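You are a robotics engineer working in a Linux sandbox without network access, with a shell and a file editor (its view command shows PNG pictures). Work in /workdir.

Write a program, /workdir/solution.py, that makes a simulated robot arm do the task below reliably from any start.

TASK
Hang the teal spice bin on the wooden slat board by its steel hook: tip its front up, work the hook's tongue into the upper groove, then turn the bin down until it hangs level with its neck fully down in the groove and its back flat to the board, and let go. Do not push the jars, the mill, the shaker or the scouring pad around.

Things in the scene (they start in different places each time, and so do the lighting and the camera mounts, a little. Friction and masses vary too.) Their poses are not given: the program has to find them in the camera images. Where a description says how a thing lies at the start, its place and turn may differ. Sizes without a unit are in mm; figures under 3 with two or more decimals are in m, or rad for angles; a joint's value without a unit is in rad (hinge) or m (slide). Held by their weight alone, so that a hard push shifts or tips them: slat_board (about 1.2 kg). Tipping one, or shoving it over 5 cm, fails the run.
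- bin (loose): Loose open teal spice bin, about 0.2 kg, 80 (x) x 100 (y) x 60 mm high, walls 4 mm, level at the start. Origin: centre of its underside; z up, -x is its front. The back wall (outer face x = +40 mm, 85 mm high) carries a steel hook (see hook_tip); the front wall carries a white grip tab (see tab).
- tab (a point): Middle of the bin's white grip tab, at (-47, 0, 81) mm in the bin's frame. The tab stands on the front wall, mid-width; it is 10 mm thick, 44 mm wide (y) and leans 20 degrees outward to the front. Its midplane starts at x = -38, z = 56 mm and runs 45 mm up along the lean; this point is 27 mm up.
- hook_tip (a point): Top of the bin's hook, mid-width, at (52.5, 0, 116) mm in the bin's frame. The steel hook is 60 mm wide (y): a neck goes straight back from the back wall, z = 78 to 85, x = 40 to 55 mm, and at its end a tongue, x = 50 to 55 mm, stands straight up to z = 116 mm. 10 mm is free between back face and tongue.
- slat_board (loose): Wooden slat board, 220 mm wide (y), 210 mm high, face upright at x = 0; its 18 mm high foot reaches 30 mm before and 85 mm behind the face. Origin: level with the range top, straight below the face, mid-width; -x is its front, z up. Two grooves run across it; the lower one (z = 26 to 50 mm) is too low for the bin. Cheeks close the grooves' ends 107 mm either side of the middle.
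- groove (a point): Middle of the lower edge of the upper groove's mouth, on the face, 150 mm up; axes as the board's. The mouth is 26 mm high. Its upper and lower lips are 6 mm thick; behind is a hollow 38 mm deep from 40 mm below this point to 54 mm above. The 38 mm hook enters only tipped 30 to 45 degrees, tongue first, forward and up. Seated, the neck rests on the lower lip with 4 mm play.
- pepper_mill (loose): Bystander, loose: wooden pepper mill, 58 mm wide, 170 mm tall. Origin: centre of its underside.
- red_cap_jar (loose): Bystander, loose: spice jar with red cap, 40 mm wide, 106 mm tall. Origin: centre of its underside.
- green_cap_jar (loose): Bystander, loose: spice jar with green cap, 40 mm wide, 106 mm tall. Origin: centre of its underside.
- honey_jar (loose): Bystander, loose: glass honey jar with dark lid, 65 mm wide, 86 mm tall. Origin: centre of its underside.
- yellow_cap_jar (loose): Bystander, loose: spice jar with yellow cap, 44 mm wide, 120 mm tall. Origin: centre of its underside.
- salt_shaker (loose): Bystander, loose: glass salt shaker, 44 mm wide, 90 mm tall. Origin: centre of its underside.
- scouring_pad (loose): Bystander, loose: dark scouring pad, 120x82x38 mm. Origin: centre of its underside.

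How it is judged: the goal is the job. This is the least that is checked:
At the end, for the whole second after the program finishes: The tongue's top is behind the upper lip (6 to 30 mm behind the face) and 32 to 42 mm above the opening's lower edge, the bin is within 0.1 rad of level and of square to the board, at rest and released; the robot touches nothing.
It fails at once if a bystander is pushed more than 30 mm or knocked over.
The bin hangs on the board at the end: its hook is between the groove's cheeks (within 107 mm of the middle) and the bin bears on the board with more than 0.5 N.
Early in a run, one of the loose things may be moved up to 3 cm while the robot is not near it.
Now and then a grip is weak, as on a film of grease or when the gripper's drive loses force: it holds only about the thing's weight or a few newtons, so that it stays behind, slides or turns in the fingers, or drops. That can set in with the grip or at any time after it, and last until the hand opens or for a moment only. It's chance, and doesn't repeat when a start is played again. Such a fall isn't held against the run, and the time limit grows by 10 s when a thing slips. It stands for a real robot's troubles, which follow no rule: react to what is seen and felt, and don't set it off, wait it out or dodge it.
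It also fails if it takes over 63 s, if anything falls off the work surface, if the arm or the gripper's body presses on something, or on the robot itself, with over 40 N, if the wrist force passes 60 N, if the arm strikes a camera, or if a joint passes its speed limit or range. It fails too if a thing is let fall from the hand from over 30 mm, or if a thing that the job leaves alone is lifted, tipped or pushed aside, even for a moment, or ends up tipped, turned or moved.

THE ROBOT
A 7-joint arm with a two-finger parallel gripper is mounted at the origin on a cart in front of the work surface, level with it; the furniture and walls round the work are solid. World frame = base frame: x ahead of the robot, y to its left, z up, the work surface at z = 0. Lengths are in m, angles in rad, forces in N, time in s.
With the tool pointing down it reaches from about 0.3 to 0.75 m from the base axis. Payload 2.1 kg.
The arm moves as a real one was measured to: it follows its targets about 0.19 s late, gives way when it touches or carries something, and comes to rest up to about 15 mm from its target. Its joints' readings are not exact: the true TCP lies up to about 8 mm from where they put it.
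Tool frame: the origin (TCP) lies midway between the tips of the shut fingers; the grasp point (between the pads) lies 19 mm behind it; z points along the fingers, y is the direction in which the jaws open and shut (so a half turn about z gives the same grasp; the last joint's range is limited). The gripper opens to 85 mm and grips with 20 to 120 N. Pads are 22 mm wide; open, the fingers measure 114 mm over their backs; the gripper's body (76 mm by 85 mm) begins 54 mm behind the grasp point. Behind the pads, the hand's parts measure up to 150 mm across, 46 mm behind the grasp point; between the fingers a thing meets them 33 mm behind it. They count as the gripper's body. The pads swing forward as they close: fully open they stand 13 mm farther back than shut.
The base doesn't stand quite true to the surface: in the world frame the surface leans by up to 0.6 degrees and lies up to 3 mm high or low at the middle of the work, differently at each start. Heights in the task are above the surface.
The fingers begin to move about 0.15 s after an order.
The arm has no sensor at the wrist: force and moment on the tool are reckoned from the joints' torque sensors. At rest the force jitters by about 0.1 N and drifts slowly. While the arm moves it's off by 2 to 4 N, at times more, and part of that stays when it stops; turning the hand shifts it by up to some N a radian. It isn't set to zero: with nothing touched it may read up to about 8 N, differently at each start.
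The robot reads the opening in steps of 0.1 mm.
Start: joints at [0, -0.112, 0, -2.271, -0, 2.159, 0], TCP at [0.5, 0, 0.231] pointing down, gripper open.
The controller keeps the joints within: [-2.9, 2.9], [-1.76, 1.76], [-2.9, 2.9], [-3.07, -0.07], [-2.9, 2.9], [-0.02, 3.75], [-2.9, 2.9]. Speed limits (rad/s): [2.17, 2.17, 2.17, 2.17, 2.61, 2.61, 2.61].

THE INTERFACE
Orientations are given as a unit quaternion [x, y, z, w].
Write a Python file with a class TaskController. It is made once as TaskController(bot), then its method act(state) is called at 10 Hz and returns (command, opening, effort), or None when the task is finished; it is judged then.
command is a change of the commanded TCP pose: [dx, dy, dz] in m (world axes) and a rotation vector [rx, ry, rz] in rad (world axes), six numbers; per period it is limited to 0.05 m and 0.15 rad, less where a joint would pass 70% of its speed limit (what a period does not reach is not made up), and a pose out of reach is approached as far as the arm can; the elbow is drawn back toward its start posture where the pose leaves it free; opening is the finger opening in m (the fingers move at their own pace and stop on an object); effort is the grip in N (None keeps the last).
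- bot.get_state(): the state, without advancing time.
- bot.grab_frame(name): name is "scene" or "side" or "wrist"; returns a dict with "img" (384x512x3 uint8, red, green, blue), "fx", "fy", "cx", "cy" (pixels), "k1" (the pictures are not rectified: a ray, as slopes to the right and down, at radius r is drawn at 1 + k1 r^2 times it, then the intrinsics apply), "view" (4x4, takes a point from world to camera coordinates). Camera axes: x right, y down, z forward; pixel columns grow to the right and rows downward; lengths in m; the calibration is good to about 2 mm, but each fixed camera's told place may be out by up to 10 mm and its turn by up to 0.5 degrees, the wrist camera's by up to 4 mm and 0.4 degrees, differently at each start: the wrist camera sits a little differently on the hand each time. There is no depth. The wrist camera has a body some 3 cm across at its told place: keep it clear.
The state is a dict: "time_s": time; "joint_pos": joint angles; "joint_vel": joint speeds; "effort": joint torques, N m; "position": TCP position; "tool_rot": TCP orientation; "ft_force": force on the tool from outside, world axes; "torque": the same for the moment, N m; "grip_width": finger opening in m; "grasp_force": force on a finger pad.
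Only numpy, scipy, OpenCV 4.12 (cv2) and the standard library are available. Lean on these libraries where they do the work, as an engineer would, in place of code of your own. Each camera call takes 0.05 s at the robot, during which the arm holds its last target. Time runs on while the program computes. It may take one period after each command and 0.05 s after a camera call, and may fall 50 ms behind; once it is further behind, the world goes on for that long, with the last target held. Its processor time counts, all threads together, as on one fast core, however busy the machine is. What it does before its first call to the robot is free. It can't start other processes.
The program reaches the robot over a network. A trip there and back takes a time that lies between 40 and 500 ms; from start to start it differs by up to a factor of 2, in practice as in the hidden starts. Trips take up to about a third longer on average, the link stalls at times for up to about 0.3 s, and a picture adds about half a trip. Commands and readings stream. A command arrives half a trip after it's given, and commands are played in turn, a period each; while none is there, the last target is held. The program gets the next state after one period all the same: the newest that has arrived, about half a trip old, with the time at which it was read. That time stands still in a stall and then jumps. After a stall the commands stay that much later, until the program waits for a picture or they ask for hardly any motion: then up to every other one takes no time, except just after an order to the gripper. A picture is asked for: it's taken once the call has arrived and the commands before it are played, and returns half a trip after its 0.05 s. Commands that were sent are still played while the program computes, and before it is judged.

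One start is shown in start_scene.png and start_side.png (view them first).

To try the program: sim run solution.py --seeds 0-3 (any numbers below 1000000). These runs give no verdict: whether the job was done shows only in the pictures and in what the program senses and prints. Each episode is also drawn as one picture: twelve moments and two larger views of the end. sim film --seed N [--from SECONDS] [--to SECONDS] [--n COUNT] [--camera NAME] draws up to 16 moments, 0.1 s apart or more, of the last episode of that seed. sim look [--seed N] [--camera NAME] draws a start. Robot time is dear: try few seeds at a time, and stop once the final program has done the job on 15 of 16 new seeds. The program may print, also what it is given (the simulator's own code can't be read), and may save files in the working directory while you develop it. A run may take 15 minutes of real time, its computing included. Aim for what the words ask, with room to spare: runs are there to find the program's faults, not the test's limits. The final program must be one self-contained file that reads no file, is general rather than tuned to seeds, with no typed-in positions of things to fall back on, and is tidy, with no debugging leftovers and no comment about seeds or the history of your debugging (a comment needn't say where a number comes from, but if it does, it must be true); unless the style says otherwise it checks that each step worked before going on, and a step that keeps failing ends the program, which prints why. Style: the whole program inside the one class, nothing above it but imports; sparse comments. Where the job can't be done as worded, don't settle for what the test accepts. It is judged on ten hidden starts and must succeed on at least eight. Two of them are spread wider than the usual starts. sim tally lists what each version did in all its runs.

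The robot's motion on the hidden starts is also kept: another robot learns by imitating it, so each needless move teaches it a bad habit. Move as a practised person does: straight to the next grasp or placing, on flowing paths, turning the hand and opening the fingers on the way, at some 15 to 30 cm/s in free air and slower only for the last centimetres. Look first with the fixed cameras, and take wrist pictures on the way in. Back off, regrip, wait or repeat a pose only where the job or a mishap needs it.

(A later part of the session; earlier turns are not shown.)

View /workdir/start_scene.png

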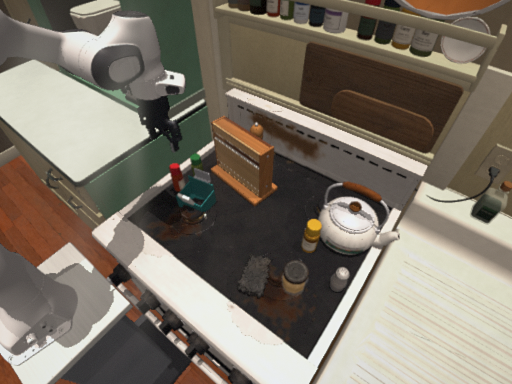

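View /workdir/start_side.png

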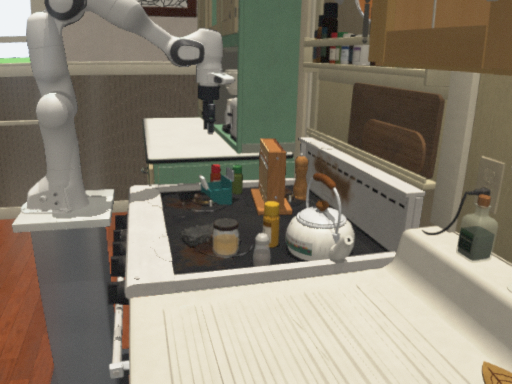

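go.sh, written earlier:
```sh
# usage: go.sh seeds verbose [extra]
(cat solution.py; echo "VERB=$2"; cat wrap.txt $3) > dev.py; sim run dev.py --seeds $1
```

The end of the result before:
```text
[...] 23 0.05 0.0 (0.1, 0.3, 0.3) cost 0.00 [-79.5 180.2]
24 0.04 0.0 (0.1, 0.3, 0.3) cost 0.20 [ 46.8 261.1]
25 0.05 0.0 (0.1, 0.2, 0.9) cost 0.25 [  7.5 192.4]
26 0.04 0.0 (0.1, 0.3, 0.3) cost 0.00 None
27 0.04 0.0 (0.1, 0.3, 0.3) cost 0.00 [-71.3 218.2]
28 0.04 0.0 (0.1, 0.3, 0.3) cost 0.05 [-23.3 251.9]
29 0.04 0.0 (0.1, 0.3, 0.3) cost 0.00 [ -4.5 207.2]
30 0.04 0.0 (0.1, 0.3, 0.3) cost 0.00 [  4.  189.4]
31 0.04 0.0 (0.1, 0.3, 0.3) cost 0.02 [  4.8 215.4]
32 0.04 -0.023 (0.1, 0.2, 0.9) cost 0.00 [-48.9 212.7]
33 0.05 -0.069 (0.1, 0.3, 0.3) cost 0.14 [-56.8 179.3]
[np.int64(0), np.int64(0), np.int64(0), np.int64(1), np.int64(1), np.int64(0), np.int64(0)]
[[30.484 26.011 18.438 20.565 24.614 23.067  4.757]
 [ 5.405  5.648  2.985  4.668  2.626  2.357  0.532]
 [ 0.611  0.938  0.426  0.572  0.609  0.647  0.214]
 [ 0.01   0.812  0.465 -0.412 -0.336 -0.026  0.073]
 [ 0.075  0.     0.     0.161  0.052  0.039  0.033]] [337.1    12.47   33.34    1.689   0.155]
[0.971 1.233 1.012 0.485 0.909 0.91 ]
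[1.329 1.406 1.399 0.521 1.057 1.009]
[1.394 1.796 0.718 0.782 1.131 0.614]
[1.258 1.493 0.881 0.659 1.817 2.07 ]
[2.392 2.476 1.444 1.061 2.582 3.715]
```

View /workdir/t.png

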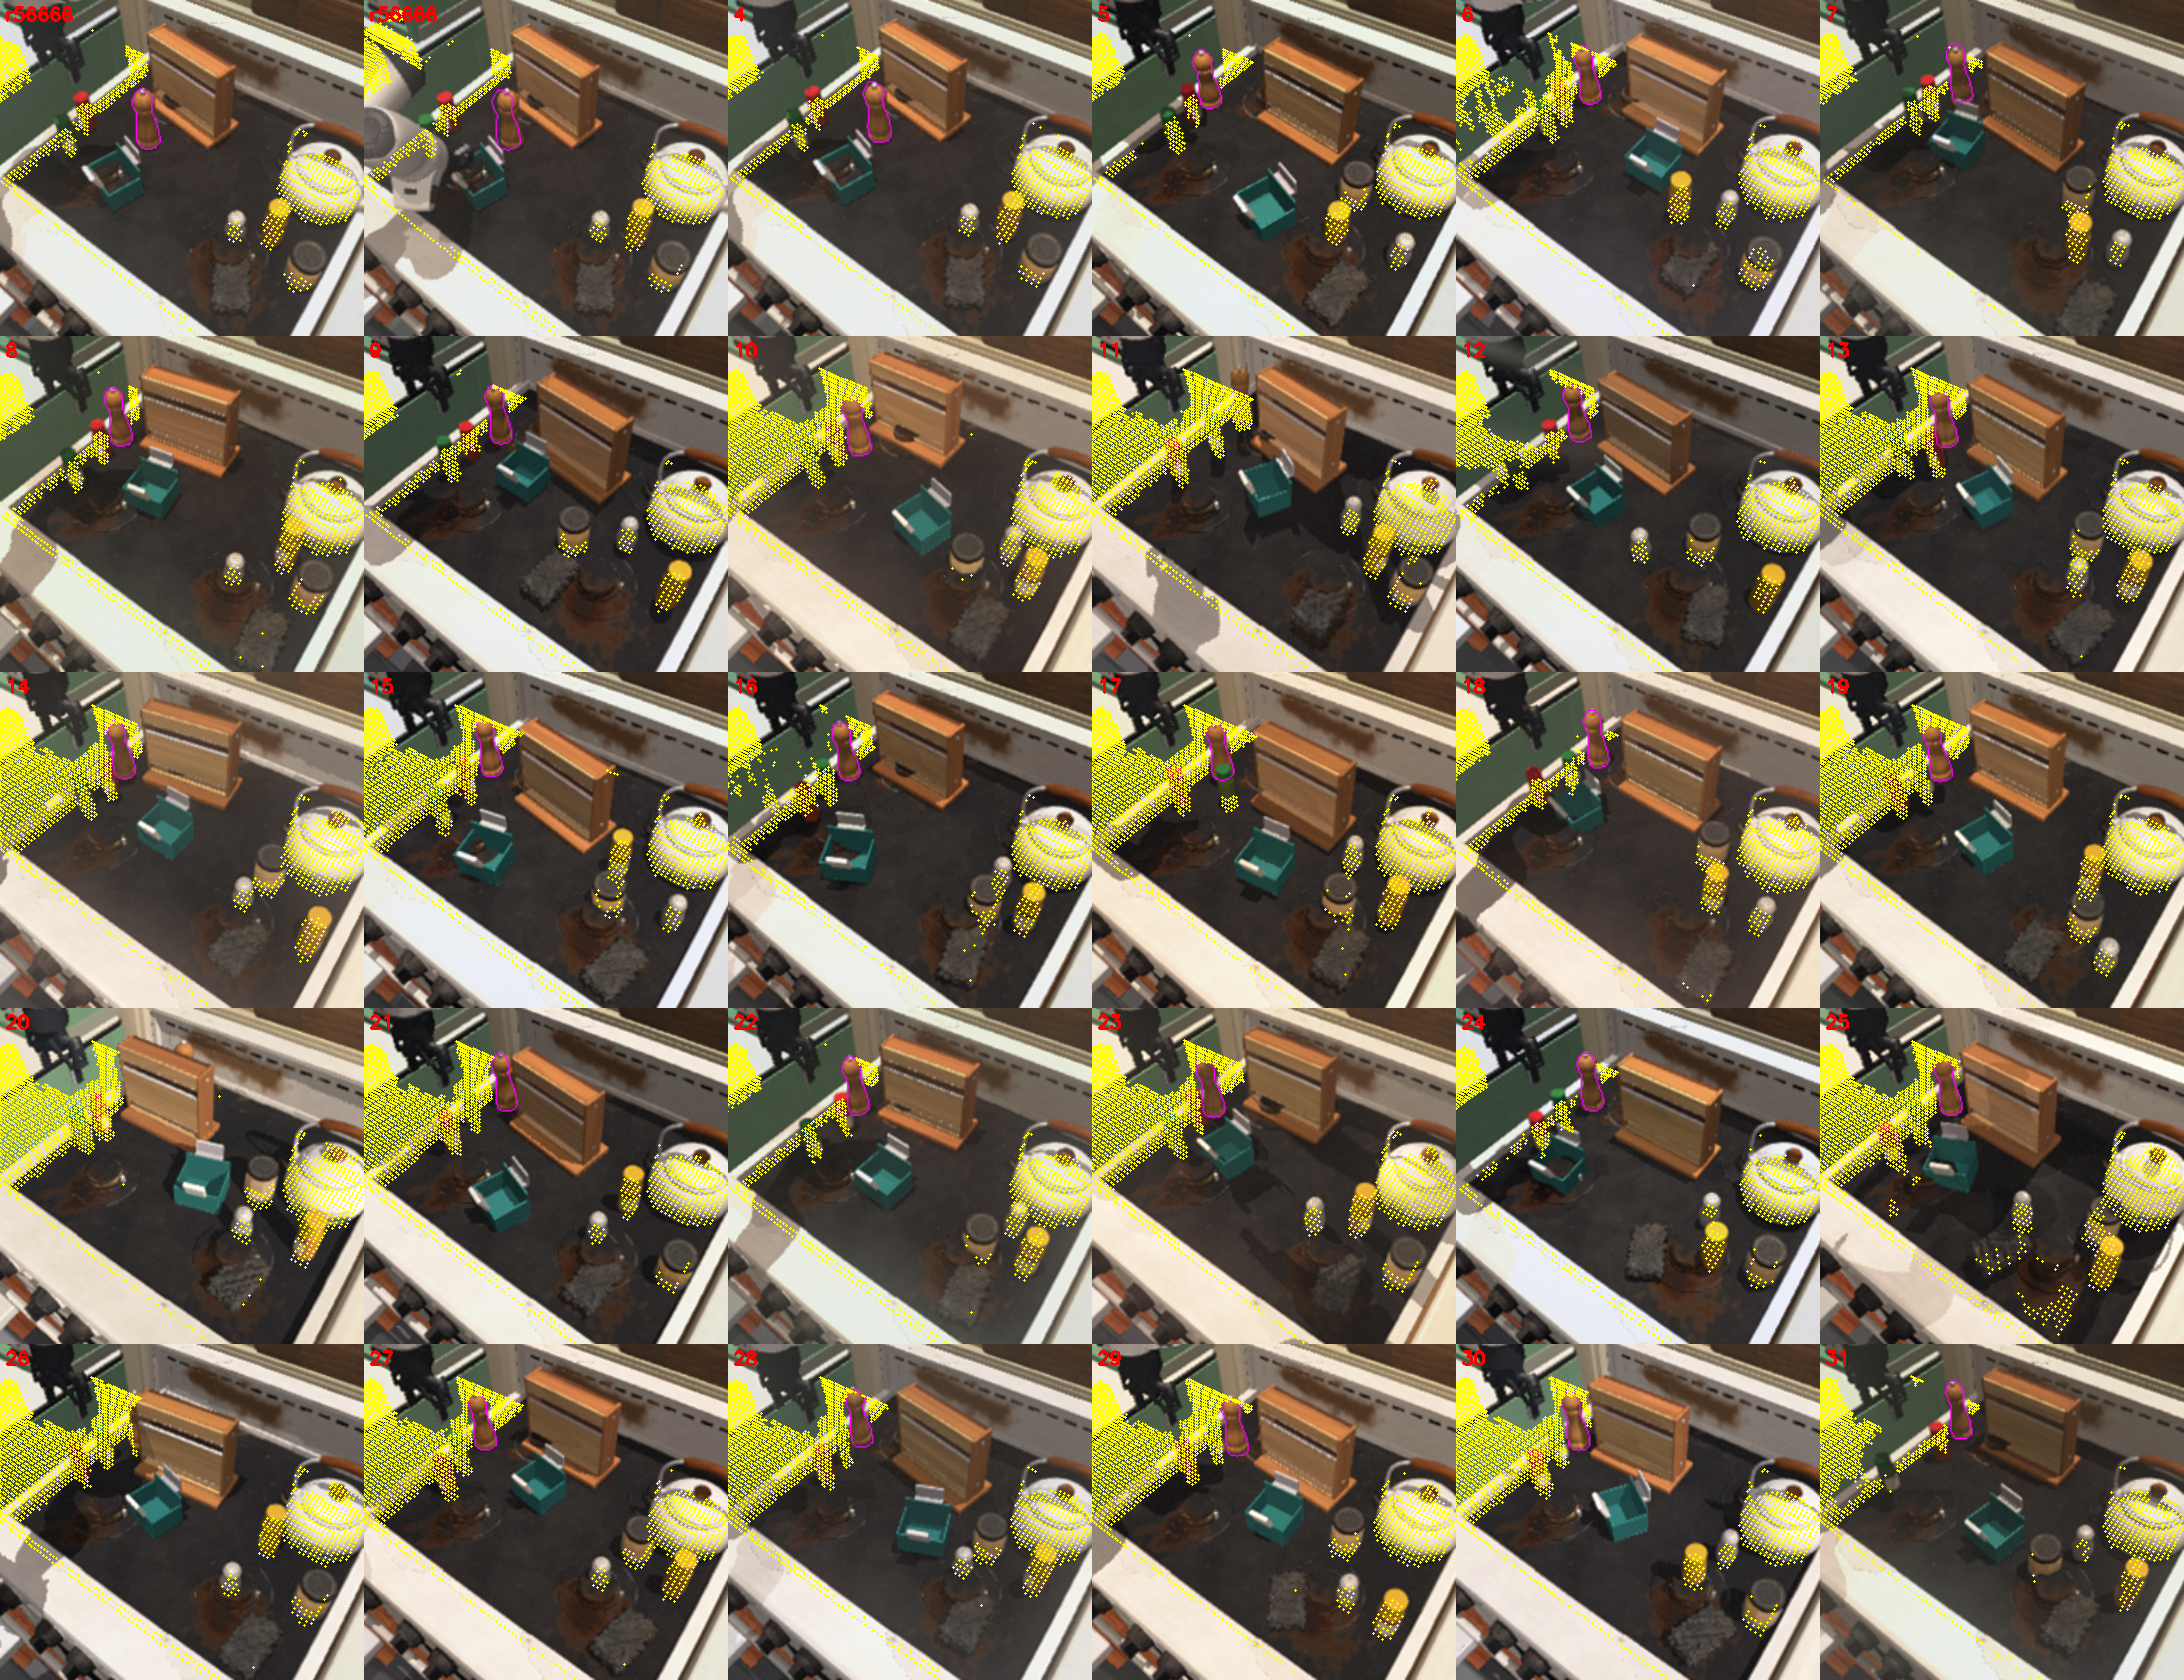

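```bash
cd /workdir && cat solution.py
```

```bash
cd /workdir && cat go.sh wrap.txt ed.py obs.py; sim tally | tail -30
```

```text
import itertools

import cv2
import numpy as np
from scipy.interpolate import CubicHermiteSpline, PchipInterpolator
from scipy.optimize import approx_fprime, minimize
from scipy.spatial.transform import Rotation


class TaskController:
    """Hangs the spice bin on the slat board, holding it by the flats of its tab."""

    # Shapes as they look: boxes (x0, x1, y0, y1, z0, z1) in mm, with their material.
    AIR, TEAL, PALE, WOOD, DARK, LIGHT, OTHER = range(7)
    BIN = [((-40, 40, -50, 50, 0, 4), TEAL), ((-40, -36, -50, 50, 0, 60), TEAL),
           ((36, 40, -50, 50, 0, 85), TEAL), ((-40, 40, -50, -46, 0, 60), TEAL),
           ((-40, 40, 46, 50, 0, 60), TEAL), ((38, 55, -30, 30, 78, 85.1), PALE),
           ((50, 55, -30, 30, 78, 115.7), PALE)]
    TAB = (-4.7, 4.7, -21.7, 21.7, -27, 17.6)
    BOARD = [((-29.8, 84, -118.5, 118.5, 2, 14.1), DARK), ((-29.8, 84, -118.5, 118.5, 14.1, 14.2), WOOD),
             ((0, 6, -107, 107, 10, 150), WOOD), ((-0.3, 6.3, -107, 107, 149.3, 151), PALE),
             ((-0.3, 6, -107, 107, 175, 208.4), WOOD), ((-0.3, 18, -107, 107, 208.4, 210), LIGHT),
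             ((18, 55, -107, 107, 204, 210), OTHER), ((44, 50, -107, 107, 100, 204), DARK),
             ((6, 44, -107, 107, 100, 110), DARK), ((0.2, 55.5, 107, 115.5, 10, 212), WOOD),
             ((0.2, 55.5, -115.5, -107, 10, 212), WOOD)]
    MILL = [(0, 0.029), (0.035, 0.028), (0.1, 0.017), (0.135, 0.024), (0.16, 0.012)]  # Height, radius in m.
    THIN_LINE = -1  # Edge number of the steel trim over the lower groove.
    LEAN = np.radians(20)
    HEEL = np.array([0.055, 0, 0.078])
    TIP = np.array([0.0525, 0, 0.116])
    GROOVE = np.array([0, 0, 0.15])

    SLIPPED = "the bin slipped in the fingers"
    LOST = "the bin left the fingers"
    CAUGHT = "the hook caught on the board"
    HOOK_SPEEDS = [0.03, 0.024, 0.024, 0.018, 0.018, 0.028, 0.04, 0.042, 0.036, 0.018]
    PERIOD, OPEN, GRIP, WEIGHT = 0.1, 0.04, 80, 2.0
    # The arm's servo: springs and dampers at the joints and at the flange, dry friction and its bias.
    JOINT_SPRING = np.array([48, 29, 58, 28, 29, 21, 9])
    JOINT_DAMPER = np.array([6.5, 6.5, 7.5, 6.2, 2.7, 1.6, 1])
    FLANGE_SPRING = np.repeat([390, 18], 3)
    FLANGE_DAMPER = np.repeat([34, 2.5], 3)
    FRICTION = np.array([0.83, 0.97, 0.93, 0.72, 0.78, 0.7, 0.35])
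    BIAS = np.array([0.35, 0.97, 0.2, -0.61, -0.34, -0.26, 0.14])
    FLANGE_MASS = 6

    # Blocks of the filter's state. The last three hold for one picture only.
    BLOCK = {"joints": slice(0, 7), "scene": slice(7, 13), "side": slice(13, 19),
             "wrist": slice(19, 25), "board": slice(25, 31), "bin": slice(31, 37),
             "board moved": slice(37, 43), "bin moved": slice(43, 49), "play": slice(49, 55)}
    STANDING = [0.02, 0.02, 0.003, 0.008, 0.008, 0.1]
    RELEASED = [0.003] * 3 + [0.04] * 3
    FALLEN = [0.006] * 3 + [0.1] * 3

    def __init__(self, bot):
        cv2.setNumThreads(1)
        self.bot = bot
        self.tab = self.pose((-0.0472, 0, 0.0814), (0, -self.LEAN, 0))
        self.boxes = {"bin": [self.box(*b) for b in self.BIN] + [self.box(self.TAB, self.PALE, self.tab)],
                      "board": [self.box(*b) for b in self.BOARD]}
        self.edges = {"bin": self.edge_points("bin", 0.005), "board": self.edge_points("board", 0.008)}
        trim = [(-0.0003, y, 0.0503, 0, 1, 0, self.THIN_LINE) for y in np.linspace(-0.1, 0.1, 34)]
        self.edges["board"] = np.vstack([self.edges["board"], trim])
        self.hulls = {
            "bin": [self.box((-40, 40, -50, 50, 0, 60), self.TEAL)] + [self.boxes["bin"][i] for i in (2, 5, 6, 7)],
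            "board": [self.box(b, self.WOOD) for b in ((0, 56, -116, 116, 0, 211), (-30, 85, -118, 118, 0, 18))]}
        rings = [[(r * np.cos(a), r * np.sin(a), z) for a in np.arange(10) * np.pi / 5] for z, r in self.MILL]
        self.hulls["mill"] = [{"corners": np.vstack(pair), "material": self.WOOD} for pair in zip(rings, rings[1:])]
        self.anchor = {}
        self.held = False
        self.mount = None
        self.x, self.P = np.zeros(55), np.eye(55)
        self.reset("joints", [0.005] * 7)
        self.reset("scene", [0.006] * 3 + [0.005] * 3)
        self.reset("side", [0.006] * 3 + [0.005] * 3)
        self.reset("wrist", [0.002] * 3 + [0.004] * 3)
        self.state = self.command = self.goal = None
        self.trail = []
        self.velocity, self.onward, self.miss, self.trim = np.zeros((4, 6))
        self.opening, self.load = self.OPEN, 0.0
        self.hand_turn, self.hand_roll, self.tilt, self.spot = -np.pi / 2, 0.0, 0.0, 0.0
        self.grid = np.mgrid[0.3:0.85:56j, -0.6:0.6:121j].reshape(2, -1).T
        self.occupied, self.mill = np.zeros(len(self.grid), bool), None
        self.fresh = self.guarded = False
        self.weak_periods = self.stalled = 0
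        self.rest = self.gripped = self.route = self.free_trim = None
        self.steps = self.run()

    def act(self, state):
        self.fresh = self.state is None or state["time_s"] > self.state["time_s"]
        self.stalled += not self.fresh
        self.state = state
        return next(self.steps, None)

    # ---------------------------------------------------------------- geometry

    @staticmethod
    def pose(p=(0, 0, 0), r=(0, 0, 0)):
        T = np.eye(4)
        T[:3, :3] = cv2.Rodrigues(np.array(r, float))[0]
        T[:3, 3] = p
        return T

    @staticmethod
    def apply(T, X):
        return X @ T[:3, :3].T + T[:3, 3]

    @staticmethod
    def minus(A, B):
        """The shift and turn, in world axes, that take pose B to pose A."""
        return np.r_[A[:3, 3] - B[:3, 3], Rotation.from_matrix(A[:3, :3] @ B[:3, :3].T).as_rotvec()]

    def plus(self, T, d):
        out = self.pose(T[:3, 3] + d[:3], d[3:])
        out[:3, :3] = out[:3, :3] @ T[:3, :3]
        return out

    @staticmethod
    def kinematics(q, length=0.2804):
        """Pose and Jacobian of the point that far along the tool axis from the wrist; by default the TCP."""
        links = [(0, 0.333, 0), (0, 0, -1), (0, 0.316, 1), (0.0825, 0, 1),
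                 (-0.0825, 0.384, -1), (0, 0, 1), (0.088, 0, 1)]
        T, axes, origins = np.eye(4), [], []
        for (a, d, s), cq, sq in zip(links, np.cos(q), np.sin(q)):
            c = 1 - abs(s)
            T = T @ [[cq, -sq, 0, a], [sq * c, cq * c, -s, -s * d], [sq * s, cq * s, c, c * d], [0, 0, 0, 1]]
            axes.append(T[:3, 2])
            origins.append(T[:3, 3].copy())
        T[:3, 3] += length * T[:3, 2]
        return T, np.hstack([np.cross(axes, T[:3, 3] - origins), axes]).T

    def jacobian(self, length=0.2804):
        return self.kinematics(self.state["joint_pos"], length)[1]

    def box(self, limits, material, frame=np.eye(4)):
        span = np.reshape(limits, (3, 2)) / 1000
        T = frame @ self.pose(span.mean(1))
        return {"pose": T, "half": np.ptp(span, axis=1) / 2, "material": material,
                "corners": self.apply(frame, np.array(list(itertools.product(*span))))}

    def edge_points(self, name, spacing):
        """Rows of (point, direction, edge number) along the edges of a thing's boxes."""
        rows = []
        for number, (box, i, bit) in enumerate(itertools.product(self.boxes[name], range(8), (1, 2, 4))):
            a, b = box["corners"][[i, i | bit]]
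            length = np.linalg.norm(b - a)
            n = int(length / spacing + 1e-6)
            rows += [np.r_[a + (b - a) * (k + 0.5) / n, (b - a) / length, number] for k in range(n)]
        rows = np.round(rows, 6)
        return rows[np.unique(rows[:, :3].round(3), axis=0, return_index=True)[1]]

    @staticmethod
    def project(frame, X):
        s = np.clip(X[..., :2] / np.maximum(X[..., 2:], 0.01), -1.5, 1.5)
        s = s * (1 + frame["k1"] * np.minimum((s * s).sum(-1, keepdims=True), 2))
        return s * (frame["fx"], frame["fy"]) + (frame["cx"], frame["cy"])

    # ---------------------------------------------------------------- estimates

    def reset(self, block, sigma):
        b = self.BLOCK[block]
        self.x[b] = self.P[b] = self.P[:, b] = 0
        self.P[b, b] = np.diag(np.square(sigma))

    def error(self, block):
        return self.pose(*self.x[self.BLOCK[block]].reshape(2, 3))

    def where(self, name):
        """Pose of a thing in the world, or of the held bin in the hand."""
        d = self.x[self.BLOCK[name]] + self.x[self.BLOCK[name + " moved"]]
        return self.anchor[name] @ self.pose(d[:3], d[3:])

    def place(self, name, T, sigma):
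        self.anchor[name] = T
        self.reset(name, sigma)

    def share_surface(self):
        """Tells the filter that the bin and the board stand on the same plane."""
        def gap(x):
            self.x = x
            return (np.linalg.inv(self.where("board")) @ self.where("bin"))[2, [0, 1, 3]]

        x = self.x
        H = approx_fprime(x, gap, 1e-6)
        gain = self.P @ H.T @ np.linalg.inv(H @ self.P @ H.T + np.diag([0.001, 0.001, 0.0002]) ** 2)
        self.x, self.P = x - gain @ gap(x), self.P - gain @ H @ self.P

    def camera(self, frame):
        """Corrected poses of the world, the hand and the things, in the camera's coordinates."""
        hand = self.plus(frame["hand"], frame["J"] @ self.x[:7] + self.x[self.BLOCK["play"]])
        view = self.error(frame["name"]) @ frame["view"]
        if frame["name"] == "wrist":
            view = view @ frame["hand"] @ np.linalg.inv(hand)
        seen = {"world": view, "hand": view @ hand}
        for name in self.anchor:
            seen[name] = seen["hand" if name == "bin" and self.held else "world"] @ self.where(name)
        return seen

    # ---------------------------------------------------------------- coarse vision

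    def colours(self, img):
        hsv = cv2.cvtColor(cv2.blur(img, (3, 3)), cv2.COLOR_RGB2HSV)
        return {self.TEAL: cv2.inRange(hsv, (76, 60, 25), (102, 255, 255)),
                self.WOOD: cv2.inRange(hsv, (6, 80, 65), (21, 215, 255)),
                self.PALE: cv2.inRange(hsv, (0, 0, 95), (180, 59, 255)), "hsv": hsv}

    def silhouette(self, name, frame, T, shape, origin=0):
        labels = np.zeros(shape, np.uint8)
        uv = self.project(frame, self.apply(T, np.array([h["corners"] for h in self.hulls[name]]))) - origin
        for hull, points in zip(self.hulls[name], (uv * 16).astype(np.int32)):
            cv2.fillConvexPoly(labels, cv2.convexHull(points), hull["material"], cv2.LINE_8, 4)
        return labels

    def match(self, name, frame, guesses, keep=3):
        """Slides and turns the best of the guessed poses to fit the colours. Returns (score, pose)."""
        view = self.camera(frame)["world"]
        corners = np.vstack([h["corners"] for h in self.hulls[name]])
        uv = np.vstack([self.project(frame, self.apply(view @ T, corners)) for T in guesses])
        size = np.array(frame["img"].shape[1::-1])
        lo = np.clip(uv.min(0) - 30, 0, size - 2).astype(int)
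        hi = np.clip(uv.max(0) + 30, lo + 2, size).astype(int)
        masks = {h["material"]: frame["colours"][h["material"]][lo[1]:hi[1], lo[0]:hi[0]] > 0
                 for h in self.hulls[name]}

        def moved(T, v):
            return self.plus(T, np.array([v[0], v[1], 0, 0, 0, v[2]]))

        def drawn(T):
            return self.silhouette(name, frame, view @ T, (hi - lo)[::-1], lo)

        def cost(v, T):
            labels = drawn(moved(T, v))
            return np.count_nonzero(labels) - 2 * sum(np.count_nonzero(m & (labels == k)) for k, m in masks.items())

        simplex = np.vstack([np.zeros(3), np.diag([0.015, 0.015, 0.15])])
        fits = [(minimize(cost, simplex[0], (T,), "Nelder-Mead", options={"initial_simplex": simplex, "maxfev": 60}), T)
                for T in sorted(guesses, key=lambda T: cost(simplex[0], T))[:keep]]
        fit, T = min(fits, key=lambda f: f[0].fun)
        T = moved(T, fit.x)
        return -fit.fun / max(np.count_nonzero(drawn(T)), 1), T

    def blobs(self, frame, material, width, area, height):
        """Where the middles of a colour's patches lie at that height, if within the arm's work area."""
        mask = cv2.morphologyEx(frame["colours"][material], cv2.MORPH_CLOSE, np.ones((7, 7)))
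        mask = cv2.morphologyEx(mask, cv2.MORPH_OPEN, np.ones((width, width)))
        _, _, stats, centres = cv2.connectedComponentsWithStats(mask)
        eye = np.linalg.inv(self.camera(frame)["world"])
        for u, v in centres[1:][stats[1:, cv2.CC_STAT_AREA] > area]:
            ray = eye[:3, :3] @ ((u - frame["cx"]) / frame["fx"], (v - frame["cy"]) / frame["fy"], 1)
            p = eye[:3, 3] + ray * (height - eye[2, 3]) / ray[2]
            if p[0] > 0.25 and np.hypot(p[0], p[1]) < 0.92:
                yield p

    def adopt(self, name, frame, guesses, sigma, least=0.4):
        """Fits each guess to the picture's edges and keeps the best, if it is any good."""
        before = self.x.copy(), self.P.copy(), dict(self.anchor)
        best, kept = least, before
        for T in guesses:
            for _ in range(2):
                self.x, self.P, self.anchor = (item.copy() for item in before)
                self.place(name, T, sigma)
                fit = self.refine(frame, [name])[name]
                T = self.where(name)
            if fit > best:
                best, kept = fit, (self.x, self.P, self.anchor)
            if fit > 0.9:
                break
        self.x, self.P, self.anchor = kept
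        return kept is not before

    def find_board(self, frame):
        fits = [self.match("board", frame, [self.pose((p[0], p[1], 0), (0, 0, yaw)) @ self.pose((-0.028, 0, 0))
                                            for yaw in np.linspace(-0.8, 0.8, 9)], 2)
                for p in self.blobs(frame, self.WOOD, 19, 1000, 0.105)]
        score, T = max(fits, key=lambda f: f[0], default=(0, None))
        if score < 0.3:
            return False
        self.place("board", T, self.STANDING)
        return self.adopt("board", frame, [self.sweep("board", frame, 0.6)], self.STANDING)

    def find_bin(self, frame, expected=()):
        """Looks for the bin upright or, once it has been handled, also where expected or fallen over."""
        fallen = bool(expected)
        attitudes = [(0, 0, 0)] + fallen * [(0, 0.35, 0), (0, 0.7, 0), (0, 1.05, 0), (0, 1.4, 0),
                                            (0, -1.35, 0), (1.57, 0, 0), (-1.57, 0, 0)]
        corners = np.vstack([h["corners"] for h in self.hulls["bin"]])
        fits = []
        for p, attitude in itertools.product(self.blobs(frame, self.TEAL, 7, 200, 0.035), attitudes):
            T = self.pose(r=attitude) @ self.pose((0, 0, -0.035))
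            T[2, 3] -= self.apply(T, corners)[:, 2].min()
            guesses = [self.pose((p[0], p[1], 0), (0, 0, yaw)) @ T for yaw in np.radians(range(0, 360, 15))]
            fits.append(self.match("bin", frame, guesses, 4))
        guesses = [T for score, T in sorted(fits, key=lambda f: -f[0])[:4] if score > 0.2]
        return self.adopt("bin", frame, [*expected, *guesses], self.FALLEN if fallen else self.STANDING)
< truncated lines 295-620 >
...back - 0.019), (0, 0, self.hand_turn)) @ self.pose(r=(np.pi, 0, 0)))

    def choose_grasp(self):
        """Picks the hand's half turn and its roll on the tab's flats, by running the arm's kinematics ahead."""
        costs = {}
        for grasp in itertools.product((-np.pi / 2, np.pi / 2), np.radians(np.arange(-18, 19, 6))):
            self.hand_turn, self.hand_roll = grasp
            self.choose_tilt()
            poses = [self.goal] + [self.eased(self.where("bin") @ self.grasp_pose(b), 0.234) for b in (0.115, 0)]
            poses.append(self.at_groove(-62, 30, 0) @ self.grasp_pose())
            q, agility, widest = np.array(self.state["joint_pos"]), 1, 0
            for a, b in zip(poses, poses[1:]):
                for part in np.linspace(0, self.minus(b, a), 6)[1:]:
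                    T, J = self.kinematics(q)
                    U, S, V = np.linalg.svd(J)
                    q += self.minus(self.plus(a, part), T) @ U / S @ V[:6] - 0.12 * V[6] * (V[6, [2, 4]] @ q[[2, 4]])
                    agility, widest = min(agility, S[-1]), max(widest, np.abs(q[::2]).max())
            costs[grasp] = (4 * max(0.075 - agility, 0) + max(widest - 2.55, 0) + 0.2 * abs(self.hand_roll)
                            - self.tilt + 0.08 * (self.hand_turn > 0))
        self.hand_turn, self.hand_roll = min(costs, key=costs.get)

    def at_groove(self, x, z, tilt):
        """The bin with its hook's heel x mm behind the face and z mm above the lower lip."""
        heel = self.GROOVE + (x / 1000, self.spot, z / 1000)
        return self.where("board") @ self.pose(heel, (0, tilt, 0)) @ self.pose(-self.HEEL)

    def holding(self, bin_poses):
        return [T @ np.linalg.inv(self.where("bin")) for T in bin_poses]

    def hook_path(self):
        """Bin poses from before the mouth to just above the seat, keeping midway between the lips."""
        t = self.tilt
        low, high = (13 - (3 - x) / np.tan(t) - 2.5 / np.sin(t) for x in (-12, -4))
        return [self.at_groove(*k) for k in (
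            (-44, low - 11, t), (-24, low - 6.5, t), (-12, low, t), (-4, high, t), (1.5, 4.8, t - 0.04),
            (7, 5.7, 0.75 * t), (10.8, 5.7, 0.52 * t), (12.5, 5.5, 0.2), (13.7, 4.5, 0.05), (15.5, 2.5, 0))]

    def choose_tilt(self):
        """The steepest tilt, which gives the most play, that leaves the elbow some bend."""
        for self.tilt in np.radians(np.arange(43, 31, -1)):
            if self.wrist_span(self.at_groove(0, 4, self.tilt) @ self.grasp_pose()) < 0.708:
                break

    def carry_path(self, start, height, ahead, across):
        """Bin poses: just off the surface, past the bystanders, level before the groove, tipped."""
        level, R = self.at_groove(-62, 1000 * height - 72, 0), self.where("board")[:3, :3]
        way = self.minus(level, start)
        part = np.r_[R @ (way[:3] @ R * (ahead, across, 0.8 if ahead else 0.95)), way[3:] * across]
        return [self.pose((0, 0, 0.025)) @ start, self.plus(start, part), level, self.hook_path()[0]]

    def crowding(self, balls, poses):
        """A cost that grows as the bin, moving through the poses, comes within 3.5 cm of the balls."""
        knots = np.array([self.apply(np.linalg.inv(T), balls[:, :3]) for T in poses])
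        outside = np.abs(np.linspace(knots[:-1], knots[1:], 6) - (0, 0, 0.04)) - (0.04, 0.05, 0.04)
        gap = np.linalg.norm(np.maximum(outside, 0), axis=3) + np.minimum(outside.max(3), 0) - balls[:, 3]
        return np.sum((1 - gap.min((0, 2), initial=0.035) / 0.035) ** 2)

    def choose_route(self, start):
        """Picks the place along the groove and the lowest way there that keep clear of the bystanders."""
        balls, ends = self.obstacles(), np.array([start[:2, 3], self.at_groove(-30, 0, 0)[:2, 3]])
        balls = balls[np.all((balls[:, :2] > ends.min(0) - 0.16) & (balls[:, :2] < ends.max(0) + 0.16), axis=1)]
        costs = {}
        for self.spot in np.linspace(-0.069, 0.069, 13):
            poses = [self.at_groove(-62, 68, 0), *self.hook_path()[::3]]
            costs[self.spot] = self.crowding(balls, poses) + 30 * self.spot ** 2
        self.spot = min(costs, key=costs.get)
        routes = [(height, *bend) for height in (0.1, 0.14, 0.2) for bend in ((0.3, 0.3), (0.2, 0.9), (0, 0))]
        return min(routes, key=lambda r: self.crowding(balls, self.carry_path(start, *r)) + r[0] - 0.1 * r[1])

    # ---------------------------------------------------------------- the job

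    def survey(self):
        frame = self.picture("scene")
        if not (self.find_bin(frame) and self.find_board(frame)):
            return "the bin or the board is not to be seen"
        self.share_surface()
        self.map_bystanders(frame)
        self.sight_bin(self.picture("wrist"))

    def best_fit(self, frame, names, hints, good, least):
        """Refines from each hinted pose of the last-named thing until it fits well. Keeps the best, if any good."""
        before = kept = self.x, self.P
        best = dict.fromkeys(names, -1)
        for hint in hints:
            self.x, self.P = (a.copy() for a in before)
            fit = self.refine(frame, names, {names[-1]: hint()})
            if sum(fit.values()) > sum(best.values()):
                best, kept = fit, (self.x, self.P)
            if fit[names[-1]] > good:
                break
        self.x, self.P = kept if min(best.values()) >= least else before
        return best

    def sight_bin(self, frame):
        """Corrects the bin's pose from a wrist picture, allowing that it was moved or slid down the fingers."""
        T = self.where("bin")
        if self.held:
            hints = [lambda slid=slid: self.pose((0, 0, slid)) @ T for slid in (0, 0.01, 0.02, 0.03)]
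        else:
            hints = [lambda: T, lambda: self.match("bin", frame, [T])[1]]
        return self.best_fit(frame, ["bin"], hints, 0.72, 0.5)["bin"] >= 0.5

    def sight_both(self, frame):
        T = self.where("board")
        hints = [lambda x=x: T @ self.pose((x, 0, 0)) for x in (0, -0.008, 0.008)]
        return min(self.best_fit(frame, ["bin", "board"], hints, 0.75, 0.5).values()) >= 0.5

    def sight_board(self):
        """Checks from afar whether the board has been moved."""
        frame = self.picture("scene")
        self.refine(frame, ["board"], {"board": self.sweep("board", frame, 0.24)})
        return frame

    def pick(self):
        self.choose_grasp()
        backs, speeds = [0.115, 0.06, 0.035, 0], [0.19, 0.13, 0.09, 0.05]
        for leg, legs in enumerate((1, 1, None)):
            poses = [self.eased(self.where("bin") @ self.grasp_pose(back), 0.234) for back in backs[leg:]]
            yield from self.glide(poses, speeds[leg:], legs)
            if legs and not self.sight_bin(self.picture("wrist")):
                return "the bin is not where it was seen"
        yield from self.wait(self.arrived, 6, correct=True)
        self.opening = 0
        yield self.step(self.goal)

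        # While the fingers close, see whether anything has been moved and plan the way.
        self.map_bystanders(self.sight_board())
        self.rest = self.where("bin")
        self.choose_tilt()
        self.route = self.choose_route(self.rest)
        self.choose_tilt()
        yield from self.wait(self.gripping, 8)
        frame = self.picture("wrist")
        if not self.gripping():
            return "the fingers have no hold on the tab"
        self.take_hold()
        self.sight_bin(frame)
        self.gripped = self.where("bin")

    def take_hold(self):
        """The pads fix the tab's plane; where the tab lies in that plane is known less well."""
        grasp, b = self.grasp_pose(), self.BLOCK["bin"]
        d = self.minus(np.linalg.inv(self.hand()) @ self.rest @ grasp, np.eye(4)) * (1, 0, 1, 0, 1, 0)
        self.place("bin", self.pose(d[:3], d[3:]) @ np.linalg.inv(grasp), [0.002, 0.0005, 0.002, 0.008, 0.02, 0.005])
        R = grasp[:3, :3]
        A = np.block([[R, np.cross(grasp[:3, 3], R.T).T], [np.zeros((3, 3)), R]])
        self.P[b, b] = A @ self.P[b, b] @ A.T
        self.held = self.guarded = True

    def check_hold(self, board):
        frame = self.picture("wrist")
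        both = board and self.sight_both(frame)
        if not (both or self.sight_bin(frame)):
            return self.SLIPPED
        slip = self.minus(self.where("bin") @ self.tab, self.gripped @ self.tab)
        if np.linalg.norm(slip[:3]) > 0.004 or np.linalg.norm(slip[3:]) > 0.06:
            return self.SLIPPED
        if board and not both:
            self.sight_board()
            if not self.sight_both(frame):
                return "the groove cannot be made out"

    def carry(self):
        self.load = self.WEIGHT
        speeds = [0.07, 0.17, 0.16, 0.075]
        for first, legs in ((0, 1), (1, 2), (3, 1)):
            poses = self.holding(self.carry_path(self.rest, *self.route))
            if trouble := (yield from self.glide(poses[first:], speeds[first:], legs)):
                return trouble
            if first == 3:
                yield from self.wait(self.arrived, 3, correct=True)
            if trouble := self.check_hold(board=first > 0):
                return trouble

    def hook(self, first):
        self.free_trim = self.trim.copy()
        trouble = yield from self.glide(self.holding(self.hook_path()[first:]), self.HOOK_SPEEDS[first:])
        self.free_trim = None
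        if trouble:
            return trouble

        # Hand the weight over to the lip, leaning the bin lightly on the board, until it is seen to sit.
        for press in (1.5, 3.0):
            seat = self.holding([self.at_groove(15 + press / 2, -press, 0)])[0]
            for left in range(5, 0, -1):
                self.load *= (left - 1) / left
                yield self.step(self.plus(self.goal, self.minus(seat, self.goal) / left), False)
            frame = self.picture("wrist")
            if not (self.sight_both(frame) or self.sight_bin(frame)):
                return self.SLIPPED
            if self.hung(self.hand() @ self.where("bin")):
                return None
        return self.CAUGHT

    def hung(self, T):
        T = np.linalg.inv(self.where("board")) @ T
        x, y, z = self.apply(T, self.TIP) - self.GROOVE
        level = np.linalg.norm(self.minus(T, np.eye(4))[3:]) < 0.08
        return level and 0.004 < x < 0.02 and abs(y) < 0.08 and 0.034 < z < 0.0405

    def stage(self):
        """Which pose of the hook's path the held bin is nearest to; None if it is away from the groove."""
        T, marks = self.hand() @ self.where("bin"), np.array([self.HEEL, self.TIP])
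        gaps = [np.abs(self.apply(T, marks) - self.apply(P, marks))[:, ::2].max() for P in self.hook_path()]
        return int(np.argmin(gaps)) if min(gaps) < 0.025 else None

    def let_go(self):
        if self.held:
            self.place("bin", self.hand() @ self.where("bin"), self.RELEASED)
        self.held = self.guarded = False
        self.opening, self.load = self.OPEN, 0.0
        yield from self.wait(lambda: self.state["grip_width"] > 0.02, 12)
        away = self.goal @ self.pose((0, 0, -0.075))
        if self.goal[:3, 2] @ self.where("board")[:3, 0] < 0:
            away = self.at_groove(-110, 100, 0) @ self.grasp_pose()
        yield from self.glide([away], [0.1])
        yield self.step(self.goal, False)

    def seen_hanging(self):
        frame = self.picture("wrist")
        return (self.sight_both(frame) or self.sight_bin(frame)) and self.hung(self.where("bin"))

    def attempt(self):
        if trouble := (yield from self.pick()):
            return trouble
        stage = self.stage()
        if stage is None and (trouble := (yield from self.carry())):
            return trouble
        if trouble := (yield from self.hook(stage or 1)):
            return trouble
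        yield from self.let_go()
        return None if self.seen_hanging() else "the bin is not seen to hang level in the groove"

    # ---------------------------------------------------------------- mishaps

    def put_down(self, trouble):
        """Hangs an ill-held bin if its tongue is in already; otherwise stands it on the range top."""
        stage = self.stage()
        if stage and stage >= 2 and trouble == self.SLIPPED:
            if (yield from self.hook(min(stage + 1, 9))) != self.CAUGHT:
                return
            stage = self.stage()
        if stage is not None:
            if (yield from self.glide(self.holding(self.hook_path()[stage::-1]), [0.045] * (stage + 1))):
                return
        now = self.goal @ self.where("bin")
        spot = min((self.rest, self.at_groove(-75, -72, 0)), key=lambda T: np.linalg.norm((T - now)[:2, 3])
                   + (T is not self.rest) * self.crowding(self.obstacles(), [T, T]))
        far = np.linalg.norm((spot - now)[:2, 3]) > 0.04
        above = self.pose((0, 0, (now - spot)[2, 3] * (1 if far else 0.4))) @ spot
        if not (yield from self.glide(self.holding([above, spot]), [0.15, 0.09])):
            self.load = 0.0
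            yield from self.wait(self.arrived, 4)

    def relocate(self):
        """Finds the bin again: where it was let go, where it was taken from, on the board, or anywhere."""
        guesses = [self.where("bin"), self.at_groove(12, 0, -0.035)] + [self.rest] * (self.rest is not None)
        if self.adopt("bin", self.picture("wrist"), guesses, self.RELEASED, 0.75):
            return True
        return self.find_bin(self.sight_board(), guesses)

    def graspable(self):
        """Whether the bin stands about upright, with room for the hand before the board."""
        body = self.box((-65, 65, -45, 45, 45, 130), self.OTHER, self.where("bin") @ self.tab)["corners"]
        x, y, z = self.apply(np.linalg.inv(self.where("board")), body).T
        return self.where("bin")[2, 2] > 0.7 and not np.any((x > 0) & (np.abs(y) < 0.13) & (z < 0.215))

    def run(self):
        self.command = self.goal = self.reading()
        self.trail = [self.goal] * 8
        if trouble := self.survey():
            return print(f"Giving up: {trouble}.")
        for _ in range(4):
            if not (trouble := (yield from self.attempt())):
                return print("The bin hangs on the board.")
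            print(f"At {self.state['time_s']:.1f} s {trouble}.")
            self.guarded = False
            if self.held and trouble != self.LOST:
                self.sight_bin(self.picture("wrist"))
                yield from self.put_down(trouble)
            if self.opening == 0:
                yield from self.let_go()
            if not self.relocate():
                return print("Giving up: the bin cannot be found again.")
            if self.hung(self.where("bin")):
                return print("The bin hangs on the board.")
            if not self.graspable():
                return print("Giving up: the bin lies so that its tab cannot be grasped.")
        print(f"Giving up after four tries: {trouble}.")
```

```text
# usage: go.sh seeds verbose [extra]
(cat solution.py; echo "VERB=$2"; cat wrap.txt $3) > dev.py; sim run dev.py --seeds $1

import pickle, traceback
Base = TaskController
np.set_printoptions(precision=1, suppress=True, linewidth=200)
class TaskController(Base):
    def __init__(s, bot):
        super().__init__(bot); s.log = []; s.F = []; s.ev = []
    def picture(s, n):
        f = super().picture(n); f['st'] = s.state; f['k'] = len(s.log); s.F.append(f); return f
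    def place(s, *a):
        s.ev.append(('place', a)); super().place(*a)
    def heel(s):
        if len(s.anchor) < 2: return np.zeros(6)
        B = np.linalg.inv(s.where('board')) @ (s.hand() if s.held else np.eye(4)) @ s.where('bin')
        return np.r_[(s.apply(B, s.HEEL) - s.GROOVE) * 1e3, np.degrees(s.minus(B, np.eye(4))[3:])]
    def refine(s, f, *a, **k):
        s.ev.append(('refine', f, a, k, s.held, s.P[31:37, 31:37].copy()))
        r = super().refine(f, *a, **k); f['snap'] = (s.x.copy(), dict(s.anchor), s.held)
        if VERB: print('%.1f' % s.state['time_s'], f['name'], {k: round(float(v), 2) for k, v in r.items()}, 'heel', s.heel(), ('slip %s' % (s.minus(s.where('bin') @ s.tab, s.gripped @ s.tab) * np.repeat([1e3, 57.3], 3))) if s.held and s.gripped is not None else '')
        return r
    def act(s, st):
        try: r = super().act(st)
        except Exception: print(traceback.format_exc()); r = None
        r = s.fault(r) if r else r
        s.log.append(dict(st=st, cmd=s.command, goal=s.goal, miss=s.miss, trim=s.trim, held=s.held, heel=s.heel(), load=s.load, grasp=(s.hand_turn,s.hand_roll), hook=s.free_trim is not None))
        if r is None or len(s.log) % 600 == 0:
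            n = 'r%d' % (abs(s.F[0]['view'][0, 3]) * 1e5)
            for f in s.F: f.pop('smooth', 0); f.pop('colours', 0)
            pickle.dump((s.log, s.F, s.ev, s.heights), open('/workdir/d/%s.pk' % n, 'wb'))
            print(n, 'end', s.heel(), 'tilt %.0f turn %.0f roll %.0f' % (np.degrees(s.tilt),np.degrees(s.hand_turn),np.degrees(s.hand_roll)), 'spot', round(s.spot, 3), getattr(s, 'route', 0), 'board', s.where('board')[:3, 3] * 1e3)
            Hk=[l for l in s.log if l['hook']]
            if Hk: print('  strain %.1f'%max(np.linalg.norm((l['trim']-Hk[0]['trim']+l['miss'])[[0,2]])*1e3 for l in Hk),'Fx %.1f'%min(l['st']['ft_force'][0]-Hk[0]['st']['ft_force'][0] for l in Hk),'seat',[l for l in s.log if l['held']][-1]['heel'],'pics',len(s.F))
            if VERB: print('cam', s.x[19:25] * 1e3, 'joints', s.x[:7] * 1e3)
        return r
    def fault(s, r): return r
s=open('solution.py').read()
def sub(a,b,new):
    global s
    i=s.index(a);j=s.index(b,i) if b else len(s);s=s[:i]+new+s[j:]
def rep(a,b):
    global s
    assert a in s,a
    s=s.replace(a,b)
def save(): open('solution.py','w').write(s)
import sys,pickle,time,glob
from solution import *
from dbg import *
def prep(c,f): f['smooth']=cv2.GaussianBlur(np.float32(f['img']),(0,0),.6);f['colours']=c.colours(f['img'])
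I=[]
def do(c,f,n):
    t=time.time();c.map_bystanders(f);c.choose_tilt();r=c.choose_route(c.where('bin'));t=time.time()-t
    print(n,round(t,2),round(c.spot,3),r,'cost %.2f'%c.crowding(c.obstacles(),c.carry_path(c.where('bin'),*r)),None if c.mill is None else (np.linalg.inv(c.where('board'))@c.mill)[:2,3]*1e3)
    im=f['img'][...,::-1].copy();V=c.camera(f)['world']
    if c.mill is not None: cv2.drawContours(im,cv2.findContours(c.silhouette('mill',f,V@c.mill,(384,512)),0,1)[0],-1,(255,0,255))
    im=cv2.resize(im[95:335,110:370],None,fx=1.4,fy=1.4)
    for g in c.grid[c.occupied]: cv2.circle(im,tuple(((c.project(f,c.apply(V,np.r_[g,0]))-(110,95))*1.4).astype(int).tolist()),1,(0,255,255),-1)
    I.append(cv2.putText(im,str(n),(5,20),0,.6,(0,0,255),2))
for n in sys.argv[1:]:
    F=pickle.load(open('d/%s.pk'%n,'rb'))[1];c=TaskController(None)
    for f in [f for f in F if f['name']=='scene'][:2]: prep(c,f);c.x,c.anchor,c.held=f['snap'];do(c,f,n)
for s,f in pickle.load(open('d/stills.pk','rb')).items():
    c=TaskController(None);prep(c,f);assert c.find_bin(f) and c.find_board(f);c.share_surface();do(c,f,s)
sheet(I[:30],6)
version 1, probe.py: 4 runs, on seeds 0-3; peak wrist force 0 N, highest fall 0 mm, largest shift of a thing to be left alone 0 mm
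version 2, probe2.py: 1 runs, on seeds 1; peak wrist force 2 N, highest fall 0 mm, largest shift of a thing to be left alone 1 mm
version 3, dev.py: 1 runs, on seeds 0; peak wrist force 5 N, highest fall 0 mm, largest shift of a thing to be left alone 1 mm
version 4, dev.py: 4 runs, on seeds 2-5; peak wrist force 4 N, highest fall 0 mm, largest shift of a thing to be left alone 1 mm
version 5, dev.py: 4 runs, on seeds 4,15,17,21; peak wrist force 0 N, highest fall 0 mm, largest shift of a thing to be left alone 0 mm
version 6, dev.py: 4 runs, on seeds 4,15,17,21; peak wrist force 8 N, highest fall 0 mm, largest shift of a thing to be left alone 252 mm
The program as it stands hasn't run.
```

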